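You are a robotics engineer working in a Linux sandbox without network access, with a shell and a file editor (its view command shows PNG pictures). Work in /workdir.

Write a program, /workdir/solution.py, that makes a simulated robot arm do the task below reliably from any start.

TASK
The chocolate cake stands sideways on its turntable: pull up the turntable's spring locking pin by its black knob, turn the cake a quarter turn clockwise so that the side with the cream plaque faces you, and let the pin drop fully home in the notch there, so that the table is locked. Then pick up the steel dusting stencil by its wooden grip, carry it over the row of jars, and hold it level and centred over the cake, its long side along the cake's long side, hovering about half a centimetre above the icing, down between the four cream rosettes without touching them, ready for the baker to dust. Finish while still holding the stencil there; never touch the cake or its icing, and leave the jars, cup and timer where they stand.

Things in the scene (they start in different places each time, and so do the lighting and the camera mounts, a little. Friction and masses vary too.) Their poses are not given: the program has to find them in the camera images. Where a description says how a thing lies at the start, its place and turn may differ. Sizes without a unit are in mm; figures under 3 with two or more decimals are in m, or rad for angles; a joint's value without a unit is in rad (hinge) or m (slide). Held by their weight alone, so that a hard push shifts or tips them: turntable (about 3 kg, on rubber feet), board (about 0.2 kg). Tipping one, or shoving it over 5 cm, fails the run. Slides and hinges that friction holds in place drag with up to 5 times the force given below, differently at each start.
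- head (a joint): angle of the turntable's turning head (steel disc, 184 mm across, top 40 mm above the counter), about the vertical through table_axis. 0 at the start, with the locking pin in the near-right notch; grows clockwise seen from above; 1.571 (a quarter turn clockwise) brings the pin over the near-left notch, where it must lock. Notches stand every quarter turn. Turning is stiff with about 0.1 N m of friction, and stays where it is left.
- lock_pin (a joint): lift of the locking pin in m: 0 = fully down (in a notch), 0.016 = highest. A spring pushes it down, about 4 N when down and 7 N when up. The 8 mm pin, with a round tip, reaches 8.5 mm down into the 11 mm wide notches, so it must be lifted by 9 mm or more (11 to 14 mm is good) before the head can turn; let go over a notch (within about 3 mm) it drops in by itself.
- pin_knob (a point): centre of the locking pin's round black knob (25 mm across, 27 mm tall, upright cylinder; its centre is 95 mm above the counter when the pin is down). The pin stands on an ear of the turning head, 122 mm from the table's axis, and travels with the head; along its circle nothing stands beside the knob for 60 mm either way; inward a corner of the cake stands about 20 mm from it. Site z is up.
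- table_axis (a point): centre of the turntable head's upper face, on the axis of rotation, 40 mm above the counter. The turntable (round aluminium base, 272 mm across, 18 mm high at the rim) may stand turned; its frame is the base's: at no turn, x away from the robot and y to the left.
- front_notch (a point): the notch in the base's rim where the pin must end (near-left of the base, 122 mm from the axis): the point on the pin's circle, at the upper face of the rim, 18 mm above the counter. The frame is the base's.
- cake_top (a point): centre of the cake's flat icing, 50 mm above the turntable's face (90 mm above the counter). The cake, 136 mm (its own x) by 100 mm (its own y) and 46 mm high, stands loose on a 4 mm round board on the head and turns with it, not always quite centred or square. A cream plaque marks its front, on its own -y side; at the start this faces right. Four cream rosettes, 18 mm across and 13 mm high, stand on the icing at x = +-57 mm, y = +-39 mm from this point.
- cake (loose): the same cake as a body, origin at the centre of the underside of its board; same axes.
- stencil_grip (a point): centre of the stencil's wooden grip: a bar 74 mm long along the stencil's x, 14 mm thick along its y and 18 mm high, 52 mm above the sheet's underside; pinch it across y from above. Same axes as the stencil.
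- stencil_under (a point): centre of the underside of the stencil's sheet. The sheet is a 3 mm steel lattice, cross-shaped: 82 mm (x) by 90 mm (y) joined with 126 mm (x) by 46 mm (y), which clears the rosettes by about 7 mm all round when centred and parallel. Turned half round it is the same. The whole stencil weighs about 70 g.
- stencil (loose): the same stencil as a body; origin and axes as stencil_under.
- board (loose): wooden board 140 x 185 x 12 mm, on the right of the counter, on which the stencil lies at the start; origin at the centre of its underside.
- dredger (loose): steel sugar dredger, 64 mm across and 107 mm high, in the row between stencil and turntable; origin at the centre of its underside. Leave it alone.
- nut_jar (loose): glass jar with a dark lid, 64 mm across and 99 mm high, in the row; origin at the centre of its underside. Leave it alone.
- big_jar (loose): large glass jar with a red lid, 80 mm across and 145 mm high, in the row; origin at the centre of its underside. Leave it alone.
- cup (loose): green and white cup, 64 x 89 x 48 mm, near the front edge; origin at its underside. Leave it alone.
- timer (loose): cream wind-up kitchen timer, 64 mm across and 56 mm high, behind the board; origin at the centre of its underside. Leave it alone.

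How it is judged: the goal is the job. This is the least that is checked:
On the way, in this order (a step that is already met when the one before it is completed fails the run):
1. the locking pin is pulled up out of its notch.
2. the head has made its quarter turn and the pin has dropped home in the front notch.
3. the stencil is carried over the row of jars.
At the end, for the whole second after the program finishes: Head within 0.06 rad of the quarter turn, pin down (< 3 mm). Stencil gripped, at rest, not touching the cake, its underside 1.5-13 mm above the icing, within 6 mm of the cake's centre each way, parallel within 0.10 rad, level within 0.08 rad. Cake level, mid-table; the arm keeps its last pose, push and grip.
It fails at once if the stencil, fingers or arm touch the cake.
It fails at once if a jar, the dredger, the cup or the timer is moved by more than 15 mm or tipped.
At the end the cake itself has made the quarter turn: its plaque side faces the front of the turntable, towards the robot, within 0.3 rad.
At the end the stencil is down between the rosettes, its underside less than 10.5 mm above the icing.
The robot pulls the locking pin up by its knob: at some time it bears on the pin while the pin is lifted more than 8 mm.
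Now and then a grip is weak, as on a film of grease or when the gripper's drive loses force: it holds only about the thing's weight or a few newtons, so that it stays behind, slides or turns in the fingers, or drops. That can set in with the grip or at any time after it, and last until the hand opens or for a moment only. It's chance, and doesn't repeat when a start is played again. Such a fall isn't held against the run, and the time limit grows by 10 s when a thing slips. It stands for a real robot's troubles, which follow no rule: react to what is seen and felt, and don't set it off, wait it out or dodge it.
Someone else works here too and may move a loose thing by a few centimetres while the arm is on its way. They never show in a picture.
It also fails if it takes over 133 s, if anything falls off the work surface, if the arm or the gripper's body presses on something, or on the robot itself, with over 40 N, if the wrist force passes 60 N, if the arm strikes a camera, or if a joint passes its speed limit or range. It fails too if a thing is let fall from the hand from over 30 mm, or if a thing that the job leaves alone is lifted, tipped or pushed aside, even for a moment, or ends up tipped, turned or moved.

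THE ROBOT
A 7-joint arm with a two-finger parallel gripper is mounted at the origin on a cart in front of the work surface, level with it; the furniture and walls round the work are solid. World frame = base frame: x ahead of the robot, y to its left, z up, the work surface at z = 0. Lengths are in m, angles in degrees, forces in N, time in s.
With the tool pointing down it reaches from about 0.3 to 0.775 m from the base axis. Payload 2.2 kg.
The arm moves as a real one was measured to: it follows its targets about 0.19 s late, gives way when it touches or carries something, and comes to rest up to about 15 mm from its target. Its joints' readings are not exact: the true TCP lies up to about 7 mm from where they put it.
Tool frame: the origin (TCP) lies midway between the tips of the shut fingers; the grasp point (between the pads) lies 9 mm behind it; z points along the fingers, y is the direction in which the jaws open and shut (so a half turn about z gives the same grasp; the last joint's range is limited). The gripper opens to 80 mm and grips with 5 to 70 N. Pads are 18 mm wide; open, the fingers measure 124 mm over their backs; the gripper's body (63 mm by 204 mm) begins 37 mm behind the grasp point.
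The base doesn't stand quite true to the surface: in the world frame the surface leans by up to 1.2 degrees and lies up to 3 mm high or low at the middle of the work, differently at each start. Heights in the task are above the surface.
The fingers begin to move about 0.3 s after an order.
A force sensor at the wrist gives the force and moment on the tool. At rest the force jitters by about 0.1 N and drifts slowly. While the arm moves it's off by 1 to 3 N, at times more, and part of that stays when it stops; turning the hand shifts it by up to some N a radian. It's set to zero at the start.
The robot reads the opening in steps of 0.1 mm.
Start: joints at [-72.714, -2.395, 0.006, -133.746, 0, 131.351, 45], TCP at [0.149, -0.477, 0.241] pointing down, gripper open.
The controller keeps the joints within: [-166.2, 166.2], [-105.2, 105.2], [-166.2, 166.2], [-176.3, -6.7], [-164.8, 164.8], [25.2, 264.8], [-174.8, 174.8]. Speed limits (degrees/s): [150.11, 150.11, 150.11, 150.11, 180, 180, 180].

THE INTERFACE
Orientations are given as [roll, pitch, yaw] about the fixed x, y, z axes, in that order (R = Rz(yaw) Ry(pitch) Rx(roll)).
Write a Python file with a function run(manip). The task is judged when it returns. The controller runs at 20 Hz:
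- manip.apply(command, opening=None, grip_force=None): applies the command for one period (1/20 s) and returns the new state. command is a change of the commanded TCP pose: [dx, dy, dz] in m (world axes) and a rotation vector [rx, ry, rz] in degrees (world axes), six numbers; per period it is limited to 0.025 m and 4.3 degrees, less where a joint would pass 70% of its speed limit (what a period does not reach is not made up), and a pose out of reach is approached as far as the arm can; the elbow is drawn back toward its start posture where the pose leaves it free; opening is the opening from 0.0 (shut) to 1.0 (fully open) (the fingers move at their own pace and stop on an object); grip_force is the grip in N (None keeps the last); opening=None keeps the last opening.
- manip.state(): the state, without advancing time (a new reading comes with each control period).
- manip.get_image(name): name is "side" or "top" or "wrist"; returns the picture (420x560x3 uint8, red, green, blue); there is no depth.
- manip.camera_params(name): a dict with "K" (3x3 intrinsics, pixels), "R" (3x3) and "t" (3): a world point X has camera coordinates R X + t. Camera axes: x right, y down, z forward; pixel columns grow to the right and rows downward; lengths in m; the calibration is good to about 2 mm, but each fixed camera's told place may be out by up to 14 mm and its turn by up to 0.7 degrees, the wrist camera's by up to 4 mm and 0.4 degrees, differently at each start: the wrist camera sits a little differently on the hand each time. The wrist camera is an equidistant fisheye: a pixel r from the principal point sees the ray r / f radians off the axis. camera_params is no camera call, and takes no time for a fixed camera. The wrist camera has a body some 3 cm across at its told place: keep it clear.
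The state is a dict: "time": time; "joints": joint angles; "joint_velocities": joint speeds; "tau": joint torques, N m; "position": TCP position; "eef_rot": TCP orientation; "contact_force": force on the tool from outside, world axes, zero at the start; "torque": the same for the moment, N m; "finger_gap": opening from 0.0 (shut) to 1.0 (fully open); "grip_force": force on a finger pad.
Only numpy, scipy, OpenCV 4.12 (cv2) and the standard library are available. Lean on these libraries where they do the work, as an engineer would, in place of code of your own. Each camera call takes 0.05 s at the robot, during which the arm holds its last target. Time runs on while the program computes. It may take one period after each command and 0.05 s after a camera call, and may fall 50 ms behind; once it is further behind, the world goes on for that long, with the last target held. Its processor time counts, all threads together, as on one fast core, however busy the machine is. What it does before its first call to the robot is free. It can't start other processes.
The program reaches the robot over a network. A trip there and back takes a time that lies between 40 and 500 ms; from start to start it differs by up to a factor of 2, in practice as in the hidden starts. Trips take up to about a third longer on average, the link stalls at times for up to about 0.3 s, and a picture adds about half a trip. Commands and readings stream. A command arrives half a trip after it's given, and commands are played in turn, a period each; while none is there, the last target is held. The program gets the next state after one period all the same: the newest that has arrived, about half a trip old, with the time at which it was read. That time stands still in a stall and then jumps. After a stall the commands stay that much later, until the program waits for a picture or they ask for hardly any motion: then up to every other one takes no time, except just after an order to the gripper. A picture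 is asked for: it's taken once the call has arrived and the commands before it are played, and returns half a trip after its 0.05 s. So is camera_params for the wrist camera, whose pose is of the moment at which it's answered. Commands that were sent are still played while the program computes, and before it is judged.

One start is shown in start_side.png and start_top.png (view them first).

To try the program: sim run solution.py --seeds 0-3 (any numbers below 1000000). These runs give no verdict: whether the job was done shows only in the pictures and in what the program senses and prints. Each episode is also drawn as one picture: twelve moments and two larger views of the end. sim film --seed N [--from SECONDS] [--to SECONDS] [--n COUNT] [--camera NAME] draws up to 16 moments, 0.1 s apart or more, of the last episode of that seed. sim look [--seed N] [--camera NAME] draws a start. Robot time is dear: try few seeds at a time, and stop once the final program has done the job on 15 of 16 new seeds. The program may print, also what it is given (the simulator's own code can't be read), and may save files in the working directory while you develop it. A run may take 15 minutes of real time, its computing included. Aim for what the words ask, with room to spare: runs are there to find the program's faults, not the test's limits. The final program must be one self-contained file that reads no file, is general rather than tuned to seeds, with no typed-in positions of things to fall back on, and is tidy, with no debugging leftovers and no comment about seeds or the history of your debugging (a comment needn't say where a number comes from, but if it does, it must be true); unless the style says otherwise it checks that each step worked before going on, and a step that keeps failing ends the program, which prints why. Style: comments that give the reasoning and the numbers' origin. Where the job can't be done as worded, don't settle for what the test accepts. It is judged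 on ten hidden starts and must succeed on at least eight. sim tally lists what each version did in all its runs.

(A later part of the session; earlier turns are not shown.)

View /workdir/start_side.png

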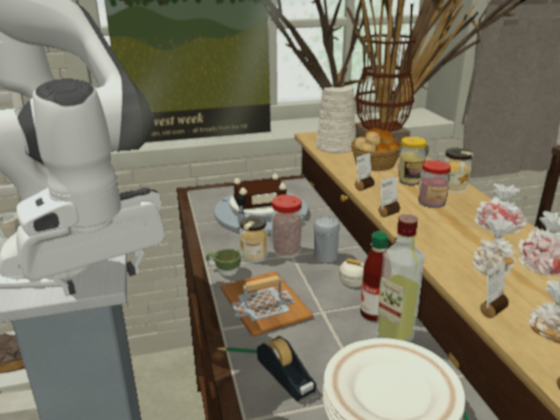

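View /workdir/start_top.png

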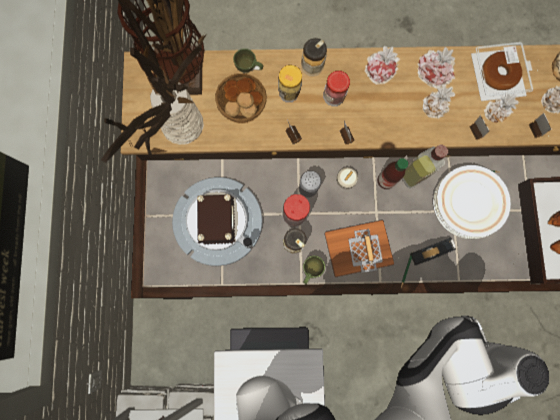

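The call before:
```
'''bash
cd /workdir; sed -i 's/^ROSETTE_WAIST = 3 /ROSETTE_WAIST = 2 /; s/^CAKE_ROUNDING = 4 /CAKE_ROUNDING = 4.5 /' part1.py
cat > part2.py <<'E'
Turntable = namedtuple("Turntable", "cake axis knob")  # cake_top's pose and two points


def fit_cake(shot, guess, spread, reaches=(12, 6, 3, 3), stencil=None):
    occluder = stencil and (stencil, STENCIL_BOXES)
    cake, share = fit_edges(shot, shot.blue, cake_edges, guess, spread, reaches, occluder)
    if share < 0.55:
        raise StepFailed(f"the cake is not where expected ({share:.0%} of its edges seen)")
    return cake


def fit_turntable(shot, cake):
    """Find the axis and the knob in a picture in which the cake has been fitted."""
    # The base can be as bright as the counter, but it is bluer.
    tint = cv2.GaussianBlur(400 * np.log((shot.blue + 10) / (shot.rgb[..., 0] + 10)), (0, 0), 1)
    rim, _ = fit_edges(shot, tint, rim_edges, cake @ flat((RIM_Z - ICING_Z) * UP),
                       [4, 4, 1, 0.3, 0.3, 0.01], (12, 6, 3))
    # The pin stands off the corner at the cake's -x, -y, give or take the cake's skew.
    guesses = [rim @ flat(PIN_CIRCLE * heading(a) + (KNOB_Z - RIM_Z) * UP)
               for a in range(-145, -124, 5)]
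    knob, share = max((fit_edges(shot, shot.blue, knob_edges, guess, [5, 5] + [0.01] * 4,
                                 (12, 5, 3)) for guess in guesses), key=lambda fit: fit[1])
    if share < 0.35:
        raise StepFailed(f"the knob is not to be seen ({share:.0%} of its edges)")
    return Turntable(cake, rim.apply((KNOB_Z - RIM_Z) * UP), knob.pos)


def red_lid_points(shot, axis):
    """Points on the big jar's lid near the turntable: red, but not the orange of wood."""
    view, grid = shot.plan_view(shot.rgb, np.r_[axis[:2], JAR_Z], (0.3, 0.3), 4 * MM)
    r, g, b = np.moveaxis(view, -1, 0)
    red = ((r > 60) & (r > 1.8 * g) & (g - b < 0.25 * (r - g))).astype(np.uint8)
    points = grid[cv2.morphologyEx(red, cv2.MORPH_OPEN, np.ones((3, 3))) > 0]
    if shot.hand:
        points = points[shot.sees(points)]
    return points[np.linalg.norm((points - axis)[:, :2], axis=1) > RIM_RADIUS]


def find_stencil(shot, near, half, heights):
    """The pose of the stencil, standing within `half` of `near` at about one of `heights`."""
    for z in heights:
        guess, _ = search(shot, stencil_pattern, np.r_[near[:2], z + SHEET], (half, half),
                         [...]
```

View /workdir/m0.png

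```text
seed 0: ran (61.35 s, 0.84 s of it while the program computed)
  peaks (forces smoothed over 0.04 s; joint_speed as a share of its limit): {'wrist_N': 12.87, 'joint_speed': 0.25}
  printed:
    [32.0] locked: head +0.2 deg from the quarter turn, pin +0.0 mm from home
    [59.8] hovering 4.7 mm above the icing, (-0.3, +1.3) mm from its centre, turned +0.1 deg, tilted 0.8 deg
    [59.8] tag 85551 trip 0.35
seed 0 drawn, picture: /workdir/pics/film_4_0.png
1 run
[5.3] LOOK [488.8 156.3 240.5] 56.07 err [-1.2  0.4  0.5] F [-0.6 -0.6 -0.5] gap 80.0 gf 0.0 v 2.48
[5.3] #0 cake_edges [519.8 202.7  96.5] [13.82 -0.44 -0.4 ] q=0.97 d=[-0.2  0.7  6.5] 1.82
[5.3] #0 rim_edges [518.2 200.   24.8] [13.82 -0.45 -0.39] q=0.94 d=[-2.1 -2.2  0.3] 0.00
[5.3] #0 knob_edges [436.6 109.  101.8] [13.82 -0.45 -0.39] q=0.09 d=[-0.7  0.3 -0. ] -0.00
[5.3] #0 knob_edges [450.1  97.5 102. ] [13.82 -0.45 -0.39] q=0.98 d=[ 4.4 -4.6  0.1] -0.00
[5.3] #0 knob_edges [450.1  97.5 102. ] [13.82 -0.45 -0.39] q=0.98 d=[-4.4  1.3 -0. ] -0.00
[5.3] #0 knob_edges [462.9  96.3 102.1] [13.82 -0.45 -0.39] q=0.18 d=[-1.   5.2 -0. ] 0.00
[5.3] #0 knob_edges [473.6  91.6 102.2] [13.82 -0.45 -0.39] q=0.23 d=[ 0.1  4.8 -0. ] -0.00
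[7.4] LOOK [452.8  98.9 173.6] 55.95 err [ 2.8  1.4 -0.4] F [-0.8 -0.3 -0.3] gap 50.0 gf 0.0 v 0.96
[7.4] #1 cake_edges [519.4 203.9  97.8] [13.99 -0.46 -0.3 ] q=0.98 d=[-0.4  1.2  1.3] 0.17
[7.4] #1 rim_edges [517.5 200.7  25.7] [13.99 -0.45 -0.23] q=0.92 d=[-2.5 -2.8 -0. ] 0.00
[7.4] #1 knob_edges [435.6 107.7 102.5] [13.99 -0.45 -0.23] q=0.11 d=[-1.2 -1.2 -0. ] -0.00
[7.4] #1 knob_edges [451.5  99.5 102.6] [13.99 -0.45 -0.23] q=0.70 d=[ 6.3 -2.8  0.1] -0.00
[7.4] #1 knob_edges [451.6  99.5 102.6] [13.99 -0.45 -0.23] q=0.70 d=[-2.5  3.1 -0. ] -0.00
[7.4] #1 knob_edges [465.8  94.6 102.8] [13.99 -0.45 -0.23] q=0.18 d=[2.4 3.3 0. ] 0.00
[7.4] #1 knob_edges [473.   90.7 102.8] [13.99 -0.45 -0.23] q=0.14 d=[-0.1  3.6 -0. ] 0.00
[23.3] LOOK [412.2 266.  117.5] -30.85 err [ -3.1   0.2 -10.7] F [-0.3  1.8 -7.8] gap 23.4 gf 45.1 v 0.28
[23.3] #2 cake_edges [519.3 202.2 100.9] [-72.64  -0.44  -0.65] q=0.86 d=[ 2.5  2.5 -3.3] 2.12
[24.9] LOOK [416.2 272.3 117.4] -34.31 err [ -3.3   0.3 -10.8] F [-0.5  1.7 -7.4] gap 23.4 gf 45.1 v 0.13
[24.9] #3 cake_edges [519.3 202.1 100.8] [-76.02  -0.46  -0.71] q=0.86 d=[ 0.1  0.1 -0.1] 0.09
[32.0] LOOK [474.9 225.2 239.2] -33.11 err [ 1.4 -3.  -0.8] F [-0.4 -0.1  0. ] gap 80.0 gf 0.0 v 0.07
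[32.0] #4 cake_edges [520.1 200.4  98.3] [-76.38  -0.22  -0.12] q=0.97 d=[0.4 0.1 1.8] 1.39
[32.0] #4 rim_edges [518.  203.8  26.5] [-7.638e+01 -2.500e-01 -4.000e-02] q=0.94 d=[-2.4  3.5  0.3] 0.00
[32.0] #4 knob_edges [433.6 281.7 103.1] [-7.638e+01 -2.500e-01 -4.000e-02] q=0.18 d=[ 7.5 -2.8  0. ] 0.00
[32.0] #4 knob_edges [415.  270.5 103. ] [-7.638e+01 -2.500e-01 -4.000e-02] q=0.98 d=[-4.4 -5.7 -0. ] 0.00
[32.0] #4 knob_edges [415.  270.5 103. ] [-7.638e+01 -2.500e-01 -4.000e-02] q=0.98 d=[1.5 3.2 0. ] 0.00
[32.0] #4 knob_edges [415.1 255.8 103.1] [-7.638e+01 -2.500e-01 -4.000e-02] q=0.23 d=[ 6.7 -2.3  0. ] -0.00
[32.0] #4 knob_edges [411.4 249.8 103. ] [-7.638e+01 -2.500e-01 -4.000e-02] q=0.25 d=[7.4 1.5 0. ] -0.00
[32.0] #4 knob_edges [415.1 270.5 103.1] [-76.38  -0.22  -0.12] q=0.98 d=[-0. -0.  0.] 0.00
[32.0] locked: head +0.2 deg from the quarter turn, pin +0.0 mm from home
[35.7] LOOK [ 523.  -264.5  239.5] -30.18 err [ 0.3  0.5 -0.5] F [-0.7 -0.3 -0. ] gap 80.0 gf 0.0 v 2.10
[35.7] #5 stencil_edges [ 535.2 -277.6   15.8] [150.63   0.32   0.39] q=0.97 d=[-0.8 -0.6  3.8] -1.37
[38.1] LOOK [ 532.5 -275.2  103.9] -29.68 err [-2.9  2.6  2.1] F [-0.7  0.  -0.1] gap 50.0 gf 0.0 v 1.03
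[38.1] #6 stencil_edges [ 535.7 -276.2   16.1] [150.73  -0.22   0.17] q=0.92 d=[ 0.5 -0.6  0.3] -1.27
[40.4] LOOK [ 535.8 -275.    58.3] -29.70 err [-2.6  3.9  3.3] F [-0.7  0.3 -0.2] gap 50.0 gf 0.0 v 0.38
[40.4] #7 stencil_edges [ 535.7 -276.1   16.2] [ 1.5082e+02 -5.6000e-01 -7.0000e-02] q=0.85 d=[0.1 0.1 0.1] -1.18
[43.9] LOOK [ 541.9 -280.    68.8] -28.26 err [ 4.  -0.  -5.1] F [-0.6  0.4 -1.1] gap 13.6 gf 45.0 v 0.17
[43.9] #8 stencil_edges [ 540.9 -281.2   27.4] [-28.21  -1.54  -0.52] q=0.87 d=[-0.7 -1.7 -0.1] 0.57
[50.1] LOOK [518.  201.9 188.8] 102.98 err [ 0.2  0.2 -0.8] F [-0.2 -0.8 -0.9] gap 13.6 gf 45.0 v 1.71
[50.1] #9 stencil_edges [519.3 200.8 147.5] [102.89   0.83   0.2 ] q=0.80 d=[-0.1  0.1  0.1] -0.14
[50.1] #9 cake_edges [523.8 198.2  97.5] [-76.53  -0.24  -0.13] q=0.86 d=[ 3.6 -2.3 -0.7] -0.16
[52.6] LOOK [522.1 199.8 161.3] 103.27 err [0.7 0.5 1.6] F [-0.5 -1.  -1.4] gap 13.6 gf 45.0 v 0.64
[52.6] #10 stencil_edges [524.2 198.4 119.9] [103.21  -0.22  -0.22] q=0.78 d=[ 0.  -0.1 -0.1] 0.02
[52.6] #10 cake_edges [523.7 198.8  97.9] [-76.3   -0.23  -0.11] q=0.82 d=[-0.1  0.6  0.4] 0.23
[54.4] LOOK [521.8 199.2 144.6] 103.95 err [ 1.  -0.3  1.4] F [-0.4 -0.7 -0.5] gap 13.6 gf 45.0 v 0.50
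[54.4] #11 stencil_edges [524.  197.7 103.5] [ 1.0389e+02  5.0000e-02 -7.5000e-01] q=0.84 d=[-0.   0.   0.2] -0.00
[54.4] #11 cake_edges [523.5 199.3  98.2] [-76.31  -0.25  -0.12] q=0.82 d=[-0.2  0.5  0.3] -0.01
[55.8] LOOK [522.7 199.6 144.3] 104.06 err [ 2.6 -1.   0.8] F [-0.2 -0.6 -1.1] gap 13.6 gf 45.0 v 0.30
[55.8] #12 stencil_edges [525.3 198.1 102.6] [104.    -1.14  -0.27] q=0.86 d=[-0.  -0.1 -0.6] 0.00
[55.8] #12 cake_edges [523.4 199.4  98.3] [-76.44  -0.28  -0.11] q=0.74 d=[-0.2  0.1  0.1] -0.12
[57.1] LOOK [522.2 200.9 144.3] 103.68 err [ 3.4 -1.  -0.5] F [-0.2 -0.7 -0.5] gap 13.6 gf 45.0 v 0.24
[57.1] #13 stencil_edges [524.6 199.6 102.4] [103.55  -1.01   0.41] q=0.88 d=[-0.   0.  -0.1] -0.07
[57.1] #13 cake_edges [523.4 199.5  98.6] [-7.641e+01 -2.600e-01 -7.000e-02] q=0.75 d=[-0.   0.1  0.3] 0.03
[58.5] LOOK [522.  201.3 144.2] 103.77 err [ 4.  -0.8 -2.3] F [-0.3 -0.8 -0.7] gap 13.6 gf 45.0 v 0.20
[58.5] #14 stencil_edges [524.4 200.  102.3] [103.64  -1.27   0.41] q=0.90 d=[-0.  0. -0.] -0.01
[58.5] #14 cake_edges [523.3 199.4  98.5] [-7.645e+01 -2.400e-01 -2.000e-02] q=0.75 d=[-0.  -0.1 -0. ] -0.05
[59.8] LOOK [520.2 200.4 144.6] 103.70 err [ 2.6 -1.4 -3.6] F [ 0.  -0.7 -1.1] gap 13.6 gf 45.0 v 0.11
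[59.8] #15 stencil_edges [522.2 198.9 103.2] [ 1.0371e+02 -1.0000e-02 -8.0000e-01] q=0.84 d=[0.1 0.1 0.6] 0.16
[59.8] #15 cake_edges [523.4 199.5  98.5] [-7.637e+01 -2.500e-01 -5.000e-02] q=0.81 d=[ 0.1  0.  -0. ] 0.08
[59.8] hovering 4.7 mm above the icing, (-0.3, +1.3) mm from its centre, turned +0.1 deg, tilted 0.8 deg
[59.8] tag 85551 trip 0.35
8.16 [451.4  99.4 124.2] 57.2 [452.9  98.9 172.2] [-179.3    0.2   56. ] [-0.7 -0.6  0.5] -0.0 50.0 0.0
8.41 [451.5  99.5 121.6] 57.2 [451.7  99.1 154.3] [-179.5   -0.    56.4] [-0.8 -0.8  0.4] 0.0 50.0 0.0
8.66 [451.5  99.5 121.6] 57.2 [451.5  99.3 130.5] [-1.793e+02  1.000e-01  5.680e+01] [-0.6 -1.8 -1.3] 0.02 50.0 0.0
8.91 [451.5  99.5 121.6] 57.2 [450.7  99.3 122.6] [-179.1    0.2   56.9] [-0.8 -0.7  0. ] -0.01 50.0 0.0
9.17 [451.5  99.5 121.3] 57.2 [450.8  99.4 122.6] [-179.2    0.2   56.9] [-0.7 -0.6  0. ] 0.01 50.0 0.0
9.41 [451.8  99.5 112.6] 57.3 [450.8  99.3 122.6] [-179.2    0.3   56.9] [-0.8 -0.5  0.2] 0.01 50.0 0.0
9.67 [452.2  99.6 101.4] 57.5 [451.1  99.3 122.6] [-179.3    0.3   56.9] [-1.  -1.1  0.2] 0.01 50.0 0.0
9.91 [452.2  99.6  98.7] 57.5 [452.9  99.8 119.1] [-179.7   -0.    57. ] [-0.8 -0.4  0.1] 0.01 50.0 0.0
10.16 [452.2  99.6  98.7] 57.5 [453.8  99.6 107.1] [-1.80e+02 -1.00e-01  5.74e+01] [-0.6  0.1 -0.7] 0.01 50.0 0.0
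10.42 [452.2  99.6  98.7] 57.5 [453.3  99.4 100.8] [-1.799e+02 -1.000e-01  5.750e+01] [-0.8 -0.5  0.1] 0.02 50.0 0.0
10.67 [452.2  99.6  98.7] 57.5 [453.4  99.5 100.8] [-180.    -0.    57.6] [-0.4 -0.4  0.1] 0.01 50.0 0.0
10.92 [452.2  99.6  98.7] 57.5 [453.4  99.4 100.8] [180.   -0.   57.6] [-0.5 -0.5  0.1] 0.01 50.0 0.0
11.16 [452.2  99.6  98.7] 57.5 [453.4  99.3 100.8] [179.9   0.   57.6] [-0.9 -0.5 -0. ] 0.01 50.0 0.0
11.42 [452.2  99.6  98.7] 57.5 [453.4  99.3 100.8] [1.799e+02 1.000e-01 5.760e+01] [-0.8 -0.8 -0.1] 0.01 42.3 0.0
11.67 [452.2  99.6  98.7] 57.5 [450.8 101.  100.5] [180.    0.2  57.9] [-2.3 -0.3  0.5] -0.05 23.4 45.0
11.92 [452.2  99.6  98.7] 57.5 [450.8 100.9 100.5] [180.    0.2  57.9] [-1.5  0.4  0.7] -0.05 23.4 45.0
12.17 [452.2  99.6  99.5] 57.5 [450.8 100.9 100.5] [180.    0.2  57.9] [-1.8  0.5  0.9] -0.07 23.4 45.0
12.42 [452.2  99.6 105.6] 57.5 [450.8 100.9 100.5] [179.9   0.2  57.9] [-1.9  0.6  0.8] -0.06 23.4 45.0
12.66 [452.2  99.6 111. ] 57.5 [450.8 100.9 100.5] [179.9   0.2  57.9] [-1.5  0.8  1.7] -0.07 23.4 45.0
12.91 [452.2  99.6 111.2] 57.5 [450.8 101.  100.6] [179.9   0.2  57.9] [-1.6  0.5 -1.5] -0.08 23.4 45.0
13.16 [452.2  99.6 111.2] 57.5 [450.8 101.  100.7] [179.9   0.2  57.9] [-1.5  0.6 -3.2] -0.09 23.4 45.0
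13.41 [452.2  99.6 111.2] 57.5 [450.8 101.  100.7] [179.9   0.2  57.9] [-1.6  0.4 -3.3] -0.08 23.4 45.0
13.67 [452.2  99.6 112. ] 57.5 [450.9 101.  100.7] [179.9   0.3  58. ] [-1.4  0.8 -3.2] -0.09 23.4 45.0
13.92 [452.2  99.6 118. ] 57.5 [450.8 101.  100.7] [179.9   0.3  58. ] [-1.8  0.7 -3.2] -0.1 23.4 45.0
14.16 [452.2  99.6 123.3] 57.5 [450.9 101.  100.7] [179.8   0.3  58. ] [-1.6  0.8 -4.3] -0.11 23.4 45.0
14.42 [452.2  99.6 123.5] 57.5 [451.  101.  101.5] [179.8   0.3  58. ] [-2.7  0.7 -5.9] -0.1 23.4 45.0
14.67 [452.2  99.6 123.5] 57.5 [451.1 100.9 106. ] [179.8   0.3  58. ] [-3.   0.1 -5.6] -0.07 23.4 45.0
14.92 [452.2  99.6 123.5] 57.5 [451.4 100.7 107.9] [179.7   0.3  58. ] [-2.8 -0.1 -6.1] 0.0 23.4 45.0
15.17 [452.2  99.6 124.3] 57.5 [451.4 100.7 107.9] [179.7   0.3  58. ] [-3.1  0.2 -5.9] 0.01 23.4 45.0
15.41 [452.2  99.6 128.4] 57.5 [451.4 100.7 107.9] [179.7   0.3  58. ] [-2.9 -0.  -5.7] 0.01 23.4 45.0
15.65 [452.2  99.6 128.6] 57.5 [451.4 100.7 108. ] [179.7   0.3  58. ] [-2.4 -0.2 -6.2] 0.0 23.4 45.0
15.92 [452.2  99.6 128.6] 57.5 [451.3 100.6 110.8] [179.7   0.3  58. ] [-2.6  0.5 -6.8] 0.0 23.4 45.0
16.17 [452.2  99.6 128.6] 57.5 [451.3 100.6 111.6] [179.7   0.3  58. ] [-2.5  0.5 -6.8] 0.0 23.4 45.0
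16.40 [452.2  99.6 129.1] 57.5 [451.3 100.6 111.6] [179.7   0.3  58. ] [-2.8  0.4 -6.9] -0.01 23.4 45.0
16.67 [452.2  99.6 130. ] 57.5 [451.3 100.6 111.6] [179.7   0.3  58. ] [-2.5  0.6 -6.8] -0.01 23.4 45.0
16.92 [452.2  99.6 130. ] 57.5 [451.3 100.6 111.7] [179.7   0.3  58. ] [-2.4  0.5 -6.9] -0.0 23.4 45.0
17.17 [452.2  99.6 130. ] 57.5 [451.3 100.6 112.3] [179.7   0.4  58. ] [-2.5  0.4 -6.7] -0.01 23.4 45.0
17.41 [452.2  99.6 130. ] 57.5 [451.3 100.6 112.4] [179.7   0.4  58. ] [-2.2  0.5 -7.1] -0.01 23.4 45.0
17.65 [451.  100.4 130. ] 56.8 [451.3 100.6 112.4] [179.7   0.4  58. ] [-2.5  0.3 -7.1] -0.01 23.4 45.0
17.90 [447.6 102.7 130. ] 54.9 [451.3 100.6 112.4] [179.7   0.4  58. ] [-2.5  0.5 -6.9] -0.01 23.4 45.0
18.17 [442.3 106.6 129.9] 51.7 [451.3 100.6 112.4] [179.7   0.4  57.8] [-2.  -0.1 -7.2] 0.11 23.4 45.0
18.42 [435.7 112.2 129.8] 47.6 [450.3 101.3 112.5] [179.7   0.4  56.6] [-2.1 -1.1 -6.7] 0.43 23.4 45.0
18.67 [428.3 119.5 129.7] 42.6 [445.2 104.9 112.4] [179.8   0.5  53.7] [-1.8 -1.4 -7.6] 0.4 23.4 45.0
18.91 [420.7 128.6 129.6] 37.0 [438.7 110.1 112.7] [179.9   0.7  49.8] [-0.9 -1.3 -7.1] 0.39 23.4 45.0
19.17 [413.4 139.4 129.5] 30.8 [430.9 117.3 112.9] [179.9   0.8  44.8] [-1.8 -0.8 -6.8] 0.41 23.4 45.0
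19.42 [407.  151.7 129.4] 24.2 [423.  126.1 113.1] [179.9   1.   39.2] [-1.7 -0.6 -7.3] 0.4 23.4 45.0
19.67 [401.9 165.2 129.3] 17.3 [415.2 136.9 113.2] [179.8   1.1  33. ] [-2.1 -0.1 -7.9] 0.39 23.4 45.0
19.92 [398.4 179.4 129.2] 10.4 [408.2 149.2 113.3] [179.7   1.1  26.4] [-2.  -1.3 -6.8] 0.38 23.4 45.1
20.16 [396.6 193.8 129.1] 3.4 [402.6 162.3 113.4] [179.6   1.1  19.8] [-1.3 -1.4 -6.9] 0.37 23.4 45.1
20.41 [396.6 207.9 129. ] -3.3 [398.3 176.3 114.8] [179.5   0.8  12.9] [ 0.4  1.2 -7.6] 0.4 23.4 45.2
20.67 [398.1 221.2 128.9] -9.7 [395.8 191.1 117.3] [179.5   0.3   5.8] [ 1.2  1.1 -8.8] 0.45 23.4 45.2
20.91 [400.8 233.3 128.5] -15.6 [395.1 204.3 118. ] [179.7   0.   -0.6] [  2.1   1.1 -11.6] 0.51 23.4 45.2
21.16 [404.2 243.8 128.2] -20.8 [396.  218.  118.2] [179.9  -0.2  -7. ] [ 1.6  1.3 -9.3] 0.52 23.4 45.1
21.42 [407.9 252.4 128.2] -25.3 [398.3 231.1 118.4] [-179.8   -0.5  -13.2] [ 0.7  2.  -7.8] 0.49 23.4 45.1
21.66 [411.3 259.  128.2] -28.8 [401.2 241.8 118.5] [-179.7   -0.5  -18.4] [ 0.4  1.8 -8.6] 0.48 23.4 45.0
21.90 [413.9 263.5 128.2] -31.3 [404.5 250.6 118.4] [-179.6   -0.4  -22.8] [ 0.3  1.2 -7.6] 0.48 23.4 45.0
22.16 [415.2 265.7 128.2] -32.5 [407.8 257.9 118.2] [-179.6   -0.4  -26.6] [-0.3  1.6 -8.4] 0.47 23.4 45.1
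22.41 [415.3 265.9 128.2] -32.6 [410.4 262.8 117.9] [-179.7   -0.3  -29.1] [ 0.   1.5 -7.9] 0.46 23.4 45.1
22.67 [415.3 265.9 128.2] -32.6 [411.9 265.5 117.7] [-179.7   -0.4  -30.6] [-0.5  1.1 -7.8] 0.44 23.4 45.1
23.46 [416.2 267.2 128.2] -33.4 [412.2 266.  117.5] [-179.7   -0.4  -30.9] [-0.3  1.6 -7.5] 0.45 23.4 45.1
23.71 [419.1 271.4 128.2] -35.8 [412.2 266.  117.5] [-179.7   -0.4  -30.9] [-0.4  1.6 -7.9] 0.45 23.4 45.1
23.95 [419.5 272.  128.2] -36.2 [412.9 267.2 117.9] [-179.7   -0.4  -31.6] [ 0.3  1.6 -8.1] 0.5 23.4 45.1
24.21 [419.5 272.  128.2] -36.2 [415.4 271.  118.1] [-179.7   -0.5  -33.6] [-0.3  1.6 -7.7] 0.45 23.4 45.1
25.01 [419.5 272.  126.7] -36.2 [416.2 272.3 117.4] [-179.7   -0.5  -34.3] [-1.1  1.8 -7.2] 0.44 23.4 45.1
25.26 [419.5 272.  124.2] -36.2 [416.2 272.3 117.4] [-179.7   -0.5  -34.3] [-0.9  1.8 -7.6] 0.45 23.4 45.1
25.50 [419.5 272.  121.7] -36.2 [416.2 272.3 116.9] [-179.8   -0.5  -34.3] [-0.5  2.1 -7.3] 0.44 23.4 45.1
25.75 [419.5 272.  119.2] -36.2 [416.2 272.3 115.4] [-179.9   -0.4  -34.3] [-0.6  1.9 -6.4] 0.44 23.4 45.2
26.00 [419.5 272.  116.7] -36.2 [416.2 272.3 114. ] [180.   -0.4 -34.3] [-0.4  2.  -6.3] 0.45 23.4 45.2
26.26 [419.5 272.  114.2] -36.2 [416.2 272.3 112.5] [179.8  -0.3 -34.3] [-0.4  1.9 -6.3] 0.45 23.4 45.3
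26.50 [419.5 272.  111.7] -36.2 [416.2 272.4 111.2] [179.7  -0.3 -34.3] [-0.7  1.9 -5.8] 0.43 23.4 45.3
26.74 [419.5 272.  109.2] -36.2 [416.2 272.4 109.8] [179.6  -0.2 -34.3] [-0.7  1.8 -5.9] 0.44 23.4 45.4
26.92 [419.5 272.  106.7] -36.2 [416.2 272.4 108.8] [179.5  -0.2 -34.3] [-0.5  2.  -5.6] 0.43 23.4 45.4
27.26 [419.5 272.  104.2] -36.2 [416.2 272.5 106.4] [179.5  -0.2 -34.3] [-0.2  2.3 -5.3] 0.43 23.4 45.4
27.50 [419.5 272.  103.2] -36.2 [416.2 272.5 105.6] [179.5  -0.2 -34.3] [-0.5  2.2 -4.6] 0.44 23.4 45.4
27.75 [419.5 272.  103.2] -36.2 [416.2 272.5 104. ] [179.5  -0.2 -34.3] [-1.   1.7 -4.2] 0.44 23.4 45.4
28.00 [419.5 272.  103.2] -36.2 [416.3 272.8 102.8] [179.5  -0.2 -34.3] [-1.5  1.8 -2.8] 0.39 23.4 45.4
28.25 [419.5 272.  103.2] -36.2 [416.9 272.1 102.9] [179.5  -0.3 -34.9] [-0.7  0.1 -0.6] -0.0 29.6 0.0
28.51 [419.5 272.  103.2] -36.2 [419.2 269.2 103.1] [179.5  -0.4 -35.4] [-0.3 -0.  -0.1] -0.0 49.3 0.0
28.76 [419.5 272.  103.2] -36.2 [419.2 269.1 103.1] [179.5  -0.4 -35.5] [-0.1  0.3  0. ] 0.0 50.0 0.0
29.01 [419.5 272.  123. ] -36.2 [419.2 269.1 103.1] [179.5  -0.4 -35.5] [ 0.   0.5 -0.2] -0.0 50.0 0.0
29.26 [419.5 272.  155.1] -36.2 [419.3 269.2 103.2] [179.5  -0.4 -35.5] [-0.5  0.3 -0.3] 0.01 50.0 0.0
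29.51 [419.5 272.  164.2] -36.2 [423.1 271.6 111.6] [-180.    -0.6  -35.5] [-1.1  1.1 -1.3] 0.0 50.0 0.0
29.75 [419.5 272.  190.2] -36.2 [426.  273.  142.1] [-179.9   -0.7  -35.5] [-0.5  1.5  0.8] 0.01 50.0 0.0
```

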